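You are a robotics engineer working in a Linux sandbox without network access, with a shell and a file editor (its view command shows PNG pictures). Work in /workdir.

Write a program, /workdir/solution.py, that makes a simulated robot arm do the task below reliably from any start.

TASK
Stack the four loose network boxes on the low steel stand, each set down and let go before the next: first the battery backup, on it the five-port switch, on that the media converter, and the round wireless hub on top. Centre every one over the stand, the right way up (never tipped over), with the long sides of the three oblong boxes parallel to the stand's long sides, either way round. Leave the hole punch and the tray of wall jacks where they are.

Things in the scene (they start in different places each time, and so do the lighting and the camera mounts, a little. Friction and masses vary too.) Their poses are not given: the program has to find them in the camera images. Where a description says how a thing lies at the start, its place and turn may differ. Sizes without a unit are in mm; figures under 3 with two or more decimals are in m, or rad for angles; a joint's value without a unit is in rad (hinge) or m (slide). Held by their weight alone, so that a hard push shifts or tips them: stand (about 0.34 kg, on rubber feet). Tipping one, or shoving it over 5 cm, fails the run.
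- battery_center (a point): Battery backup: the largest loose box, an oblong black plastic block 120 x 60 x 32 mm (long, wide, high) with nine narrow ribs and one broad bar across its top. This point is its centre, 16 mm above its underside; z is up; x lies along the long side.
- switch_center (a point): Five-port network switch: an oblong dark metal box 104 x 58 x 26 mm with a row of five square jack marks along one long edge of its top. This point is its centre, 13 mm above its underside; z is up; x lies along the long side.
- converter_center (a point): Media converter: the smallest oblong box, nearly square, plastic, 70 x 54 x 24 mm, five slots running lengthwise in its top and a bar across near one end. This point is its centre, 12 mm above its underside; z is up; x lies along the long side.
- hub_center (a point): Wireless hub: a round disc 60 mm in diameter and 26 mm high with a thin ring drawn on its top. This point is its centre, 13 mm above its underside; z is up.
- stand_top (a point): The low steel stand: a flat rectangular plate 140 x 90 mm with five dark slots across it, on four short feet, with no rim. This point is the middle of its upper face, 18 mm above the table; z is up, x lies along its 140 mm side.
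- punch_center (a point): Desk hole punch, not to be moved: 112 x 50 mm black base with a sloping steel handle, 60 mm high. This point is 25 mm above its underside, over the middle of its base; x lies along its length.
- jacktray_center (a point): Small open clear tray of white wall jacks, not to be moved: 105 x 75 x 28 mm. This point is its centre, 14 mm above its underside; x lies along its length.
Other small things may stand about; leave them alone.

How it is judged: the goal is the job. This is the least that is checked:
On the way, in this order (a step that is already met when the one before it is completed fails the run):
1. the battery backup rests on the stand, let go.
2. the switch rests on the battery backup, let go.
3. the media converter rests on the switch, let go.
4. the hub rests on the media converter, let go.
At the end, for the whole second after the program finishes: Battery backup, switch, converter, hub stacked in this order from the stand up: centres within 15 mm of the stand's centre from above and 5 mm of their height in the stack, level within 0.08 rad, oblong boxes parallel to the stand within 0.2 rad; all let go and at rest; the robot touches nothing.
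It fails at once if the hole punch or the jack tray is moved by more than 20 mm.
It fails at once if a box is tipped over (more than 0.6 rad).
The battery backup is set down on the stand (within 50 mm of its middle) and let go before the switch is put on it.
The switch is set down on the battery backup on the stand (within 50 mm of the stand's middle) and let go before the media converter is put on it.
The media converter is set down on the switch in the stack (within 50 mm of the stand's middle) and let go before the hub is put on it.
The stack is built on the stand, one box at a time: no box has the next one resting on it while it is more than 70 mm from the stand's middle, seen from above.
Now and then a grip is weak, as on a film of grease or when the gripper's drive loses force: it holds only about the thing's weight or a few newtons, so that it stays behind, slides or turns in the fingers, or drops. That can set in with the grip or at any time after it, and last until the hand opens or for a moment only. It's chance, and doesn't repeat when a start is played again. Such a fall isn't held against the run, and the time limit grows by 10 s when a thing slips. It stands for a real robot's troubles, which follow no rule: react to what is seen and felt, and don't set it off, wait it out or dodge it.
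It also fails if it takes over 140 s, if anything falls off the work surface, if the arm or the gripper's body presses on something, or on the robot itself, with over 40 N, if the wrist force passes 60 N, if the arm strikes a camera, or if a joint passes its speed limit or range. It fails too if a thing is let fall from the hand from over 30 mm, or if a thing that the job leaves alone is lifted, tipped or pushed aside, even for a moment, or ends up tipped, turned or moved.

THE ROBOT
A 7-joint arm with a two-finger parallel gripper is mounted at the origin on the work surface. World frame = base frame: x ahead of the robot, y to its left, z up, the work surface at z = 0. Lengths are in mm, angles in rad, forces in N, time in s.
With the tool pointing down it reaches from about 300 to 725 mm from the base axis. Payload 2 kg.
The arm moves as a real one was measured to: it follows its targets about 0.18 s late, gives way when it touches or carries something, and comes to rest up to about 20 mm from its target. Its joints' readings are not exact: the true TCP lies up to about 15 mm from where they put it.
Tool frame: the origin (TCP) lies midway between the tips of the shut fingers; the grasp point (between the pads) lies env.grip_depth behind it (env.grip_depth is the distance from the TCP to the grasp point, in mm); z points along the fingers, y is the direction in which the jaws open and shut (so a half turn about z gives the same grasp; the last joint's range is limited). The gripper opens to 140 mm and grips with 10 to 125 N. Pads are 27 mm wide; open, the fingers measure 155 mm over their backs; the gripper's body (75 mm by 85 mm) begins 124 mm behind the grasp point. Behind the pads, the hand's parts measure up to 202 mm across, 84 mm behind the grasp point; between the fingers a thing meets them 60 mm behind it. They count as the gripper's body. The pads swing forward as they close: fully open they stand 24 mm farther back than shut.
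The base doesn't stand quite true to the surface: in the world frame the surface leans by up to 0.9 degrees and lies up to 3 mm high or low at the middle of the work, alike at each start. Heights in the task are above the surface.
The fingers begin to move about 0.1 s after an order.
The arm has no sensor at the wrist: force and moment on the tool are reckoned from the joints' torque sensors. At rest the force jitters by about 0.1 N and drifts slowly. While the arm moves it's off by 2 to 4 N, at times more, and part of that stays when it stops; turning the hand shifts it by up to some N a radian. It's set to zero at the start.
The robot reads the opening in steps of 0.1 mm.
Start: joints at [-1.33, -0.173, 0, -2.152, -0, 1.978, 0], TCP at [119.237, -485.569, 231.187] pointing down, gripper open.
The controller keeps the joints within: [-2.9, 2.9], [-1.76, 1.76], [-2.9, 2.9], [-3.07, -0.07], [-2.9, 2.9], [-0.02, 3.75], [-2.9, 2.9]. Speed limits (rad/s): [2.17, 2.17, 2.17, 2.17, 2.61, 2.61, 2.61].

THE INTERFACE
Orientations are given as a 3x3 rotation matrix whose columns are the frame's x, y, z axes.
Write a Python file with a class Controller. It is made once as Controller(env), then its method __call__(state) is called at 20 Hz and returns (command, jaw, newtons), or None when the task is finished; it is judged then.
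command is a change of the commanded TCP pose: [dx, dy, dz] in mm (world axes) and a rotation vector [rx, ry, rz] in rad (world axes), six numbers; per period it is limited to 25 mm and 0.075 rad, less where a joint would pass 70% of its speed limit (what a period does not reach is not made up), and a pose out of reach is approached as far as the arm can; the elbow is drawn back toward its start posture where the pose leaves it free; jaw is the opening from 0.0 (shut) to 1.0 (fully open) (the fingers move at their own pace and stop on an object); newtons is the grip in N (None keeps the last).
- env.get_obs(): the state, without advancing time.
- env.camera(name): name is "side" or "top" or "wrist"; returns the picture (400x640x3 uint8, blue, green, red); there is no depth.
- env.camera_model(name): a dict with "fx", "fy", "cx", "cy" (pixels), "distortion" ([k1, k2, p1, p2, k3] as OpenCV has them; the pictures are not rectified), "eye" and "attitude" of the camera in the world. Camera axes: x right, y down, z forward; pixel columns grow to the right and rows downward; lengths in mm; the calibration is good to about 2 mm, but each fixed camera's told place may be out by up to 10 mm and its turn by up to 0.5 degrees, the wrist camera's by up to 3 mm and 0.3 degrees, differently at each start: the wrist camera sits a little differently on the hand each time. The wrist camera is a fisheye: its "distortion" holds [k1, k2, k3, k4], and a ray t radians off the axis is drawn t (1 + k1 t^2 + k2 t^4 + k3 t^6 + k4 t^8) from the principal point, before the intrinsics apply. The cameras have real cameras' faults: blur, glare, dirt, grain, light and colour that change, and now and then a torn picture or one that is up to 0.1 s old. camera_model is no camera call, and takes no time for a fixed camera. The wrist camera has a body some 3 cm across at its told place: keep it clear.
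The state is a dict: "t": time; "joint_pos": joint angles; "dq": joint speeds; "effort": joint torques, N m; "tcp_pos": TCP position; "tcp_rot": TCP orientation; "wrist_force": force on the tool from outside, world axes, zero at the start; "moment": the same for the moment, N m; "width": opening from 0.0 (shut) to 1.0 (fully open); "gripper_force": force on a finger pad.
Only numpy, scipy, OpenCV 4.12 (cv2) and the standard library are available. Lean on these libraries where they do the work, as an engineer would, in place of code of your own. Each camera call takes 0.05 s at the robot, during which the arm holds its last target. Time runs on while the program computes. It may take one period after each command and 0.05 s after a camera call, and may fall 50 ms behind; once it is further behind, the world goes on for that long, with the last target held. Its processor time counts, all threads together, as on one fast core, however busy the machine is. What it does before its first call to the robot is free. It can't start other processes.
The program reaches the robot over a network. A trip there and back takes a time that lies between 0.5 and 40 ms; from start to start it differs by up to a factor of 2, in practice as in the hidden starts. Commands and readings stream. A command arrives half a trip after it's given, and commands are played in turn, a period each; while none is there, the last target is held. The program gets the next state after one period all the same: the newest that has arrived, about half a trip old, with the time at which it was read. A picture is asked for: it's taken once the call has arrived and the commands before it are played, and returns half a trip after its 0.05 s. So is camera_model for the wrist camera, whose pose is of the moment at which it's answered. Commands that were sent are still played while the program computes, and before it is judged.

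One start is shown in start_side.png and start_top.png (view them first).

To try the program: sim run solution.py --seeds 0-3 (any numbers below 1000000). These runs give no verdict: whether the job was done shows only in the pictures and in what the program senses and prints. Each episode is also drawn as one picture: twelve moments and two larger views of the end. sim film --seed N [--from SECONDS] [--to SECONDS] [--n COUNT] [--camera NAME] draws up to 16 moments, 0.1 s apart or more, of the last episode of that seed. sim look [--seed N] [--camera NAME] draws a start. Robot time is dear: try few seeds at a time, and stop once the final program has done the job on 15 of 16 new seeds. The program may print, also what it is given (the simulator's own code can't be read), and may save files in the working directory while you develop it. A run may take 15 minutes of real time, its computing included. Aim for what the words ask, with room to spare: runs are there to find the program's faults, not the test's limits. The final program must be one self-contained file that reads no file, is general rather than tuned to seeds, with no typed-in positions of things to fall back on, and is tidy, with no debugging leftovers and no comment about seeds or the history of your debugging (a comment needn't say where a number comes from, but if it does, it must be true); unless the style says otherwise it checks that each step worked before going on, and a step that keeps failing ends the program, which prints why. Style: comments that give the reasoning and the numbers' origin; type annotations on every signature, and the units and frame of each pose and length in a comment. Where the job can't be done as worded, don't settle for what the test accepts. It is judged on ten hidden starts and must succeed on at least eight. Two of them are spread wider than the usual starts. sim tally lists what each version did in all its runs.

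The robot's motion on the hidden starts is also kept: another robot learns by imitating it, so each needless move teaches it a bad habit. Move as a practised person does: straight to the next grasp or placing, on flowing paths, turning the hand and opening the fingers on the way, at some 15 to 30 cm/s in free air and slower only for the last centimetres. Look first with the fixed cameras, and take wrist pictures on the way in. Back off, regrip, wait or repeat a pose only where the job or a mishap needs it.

View /workdir/start_side.png

View /workdir/start_top.png

```bash
cd /workdir; ls -la; sim --help; sim run --help; sim look --help; sim film --help; nproc; python3 -V; python3 -c "import scipy,numpy;print(scipy.__version__,numpy.__version__)"; python3 -c "import matplotlib"
```

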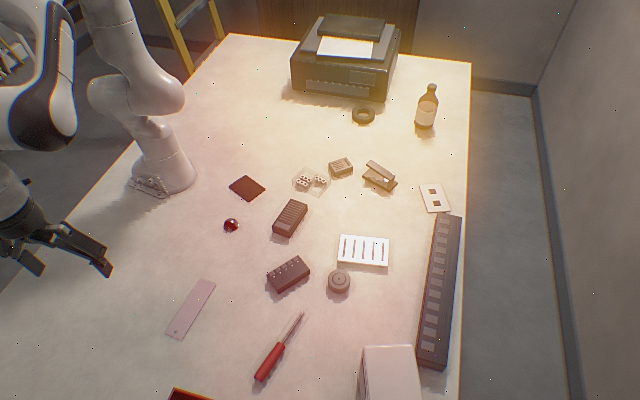

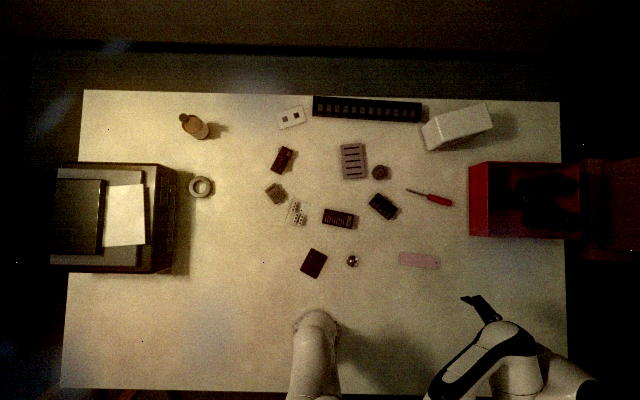

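```text
total 724
drwxr-xr-x  3 agent agent   4096 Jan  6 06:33 .
drwxr-xr-x 23 root  root    4096 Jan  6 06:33 ..
drwxr-xr-x  2 agent agent   4096 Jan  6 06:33 pics
-rw-r--r--  1 agent agent 350025 Jan  1  1970 start_side.png
-rw-r--r--  1 agent agent 374891 Jan  1  1970 start_top.png
usage: sim [-h] {run,look,film,tally} ...

positional arguments:
  {run,look,film,tally}

options:
  -h, --help            show this help message and exit
usage: sim run [-h] [--seeds SEEDS] [--film] program

positional arguments:
  program

options:
  -h, --help     show this help message and exit
  --seeds SEEDS
  --film
usage: sim look [-h] [--seed SEED] [--camera CAMERA]

options:
  -h, --help       show this help message and exit
  --seed SEED
  --camera CAMERA
usage: sim film [-h] [--seed SEED] [--from START] [--to STOP] [--n N]
                [--camera CAMERA]

options:
  -h, --help       show this help message and exit
  --seed SEED
  --from START
  --to STOP
  --n N
  --camera CAMERA
4
Python 3.13.15
1.16.1 2.3.5
Traceback (most recent call last):
  File "<string>", line 1, in <module>
    import matplotlib
ModuleNotFoundError: No module named 'matplotlib'
```

```bash
cd /workdir; time sim look --seed 1; sim look --seed 1 --camera wrist; sim look --seed 2 --camera top; ls -la pics; sim tally
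```

```text
picture: /workdir/pics/look_1.png
picture: /workdir/pics/look_2.png
picture: /workdir/pics/look_3.png
total 836
drwxr-xr-x 2 agent agent   4096 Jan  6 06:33 .
drwxr-xr-x 3 agent agent   4096 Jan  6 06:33 ..
-rw-r--r-- 1 agent agent 361310 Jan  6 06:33 look_1.png
-rw-r--r-- 1 agent agent 241084 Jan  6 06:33 look_2.png
-rw-r--r-- 1 agent agent 238816 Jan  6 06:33 look_3.png
no runs yet

real	0m3.052s
user	0m0.032s
sys	0m0.008s
```

View /workdir/pics/look_1.png

View /workdir/pics/look_2.png

View /workdir/pics/look_3.png

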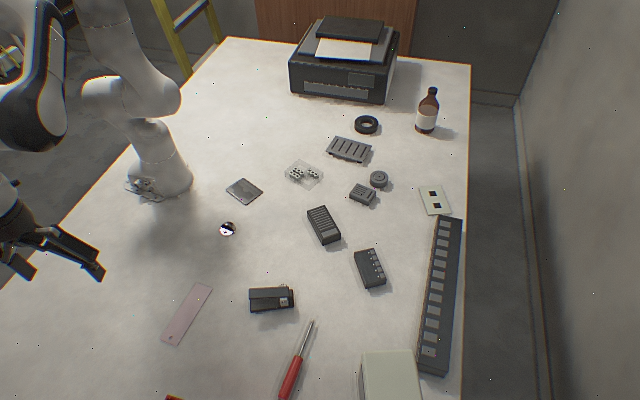

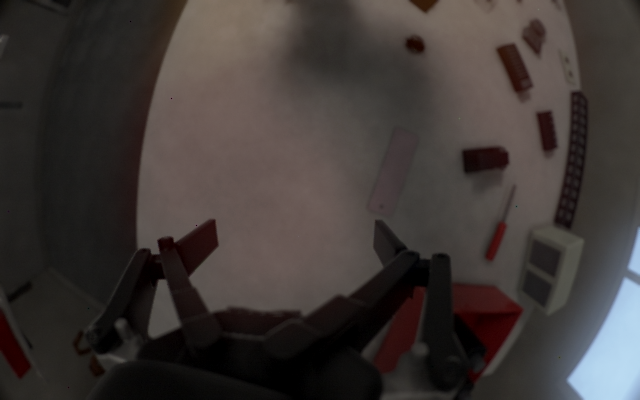

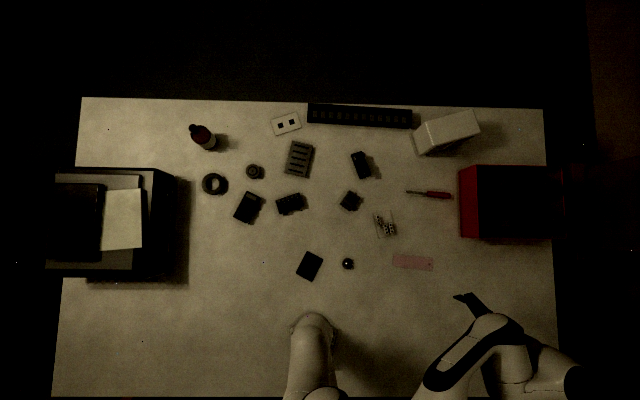

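```bash
cd /workdir; mkdir -p dev data; cat > dev/cap.py <<'E'
import numpy as np, pickle, time, os
class Controller:
    def __init__(s, env):
        s.env=env
    def __call__(s, st):
        e=s.env
        d={'st':st,'gd':e.grip_depth}
        for n in ('top','side','wrist'):
            d[n+'_m']=e.camera_model(n)
            d[n]=[e.camera(n) for _ in range(3 if n!='wrist' else 1)]
        k=int(d['top'][0].sum())
        fn='data/cap_%d_%d.pkl'%(time.time()*1000,k)
        pickle.dump(d,open(fn,'wb'))
        print(fn, e.get_obs()['t'])
        np.set_printoptions(precision=4,suppress=True,linewidth=200)
        if not os.path.exists('data/p'):
            open('data/p','w')
            print(st, e.grip_depth)
            for n in ('top','side','wrist'): print(d[n+'_m'])
        return None
E
time sim run dev/cap.py --seeds 0-3; ls data pics
```

```text
seed 0: ran (1.92 s)
  peaks (forces smoothed over 0.04 s; joint_speed as a share of its limit): {'wrist_N': 0.08, 'joint_speed': 0.0}
  printed:
    data/cap_1799217236140_66280202.pkl 0.6
seed 1: ran (1.95 s)
  peaks (forces smoothed over 0.04 s; joint_speed as a share of its limit): {'wrist_N': 0.08, 'joint_speed': 0.0}
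  printed:
    data/cap_1799217234868_43777778.pkl 0.6333
    {'t': 0.0, 'joint_pos': array([-1.33  , -0.1663,  0.    , -2.1515,  0.    ,  1.9784, -0.    ]), 'dq': array([-0.0013, -0.0001,  0.0016,  0.001 ,  0.0004,  0.0016,  0.001 ]), 'effort': array([  0.2896, -26.9329,   0.1938,  24.4806,   0.6703,   2.6998,  -0.0659]), 'tcp_pos': array([ 119.0964, -484.9814,  227.7464]), 'tcp_rot': array([[ 0.2385, -0.9711, -0.0016],
           [-0.9711, -0.2385,  0.0066],
           [-0.0068, -0.    , -1.    ]]), 'wrist_force': array([0., 0., 0.]), 'moment': array([ 0.0049, -0.0112,  0.0033]), 'gripper_force': 0.0, 'width': 1.0} 18.8
    {'fx': 291.7277777777778, 'fy': 291.7277777777778, 'cx': 318.5, 'cy': 200.09444444444443, 'distortion': array([0., 0., 0., 0., 0.]), 'eye': array([ 399.1815,    6.2697, 1207.7088]), 'attitude': array([[-0.02  , -0.9948,  0.1002],
           [-0.9998,  0.02  , -0.0012],
           [-0.0008, -0.1002, -0.995 ]])}
    {'fx': 384.2166666666667, 'fy': 384.0944444444445, 'cx': 321.66666666666663, 'cy': 199.23888888888888, 'distortion': array([ 0.0076, -0.0499, -0.0001, -0.0005,  0.0331]), 'eye': array([ 742.8762, -721.7125,  911.5534]), 'attitude': array([[ 0.9657,  0.1738, -0.1928],
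           [ 0.2576, -0.734 ,  0.6284],
           [-0.0323, -0.6565, -0.7536]])}
    {'fx': 247.03200000000004, 'fy': 247.12800000000004, 'cx': 319.044, 'cy': 201.42800000000003, 'distortion': array([-0.0224,  0.0043, -0.0032,  0.0003]), 'eye': array([ 122.6265, -412.3624,  451.9211]), 'attitude': array([[ 0.9708,  0.2347,  0.0492],
           [ 0.2398, -0.9501, -0.1994],
           [-0.0001,  0.2054, -0.9787]])}
seed 2: ran (1.87 s)
  peaks (forces smoothed over 0.04 s; joint_speed as a share of its limit): {'wrist_N': 0.08, 'joint_speed': 0.0}
  printed:
    data/cap_1799217235023_28390164.pkl 0.5667
seed 3: ran (1.94 s)
  peaks (forces smoothed over 0.04 s; joint_speed as a share of its limit): {'wrist_N': 0.08, 'joint_speed': 0.0}
  printed:
    data/cap_1799217235985_56447958.pkl 0.625
4 run
data:
cap_1799217234868_43777778.pkl
cap_1799217235023_28390164.pkl
cap_1799217235985_56447958.pkl
cap_1799217236140_66280202.pkl
p

pics:
look_1.png
look_2.png
look_3.png

real	0m7.053s
user	0m0.030s
sys	0m0.000s
```

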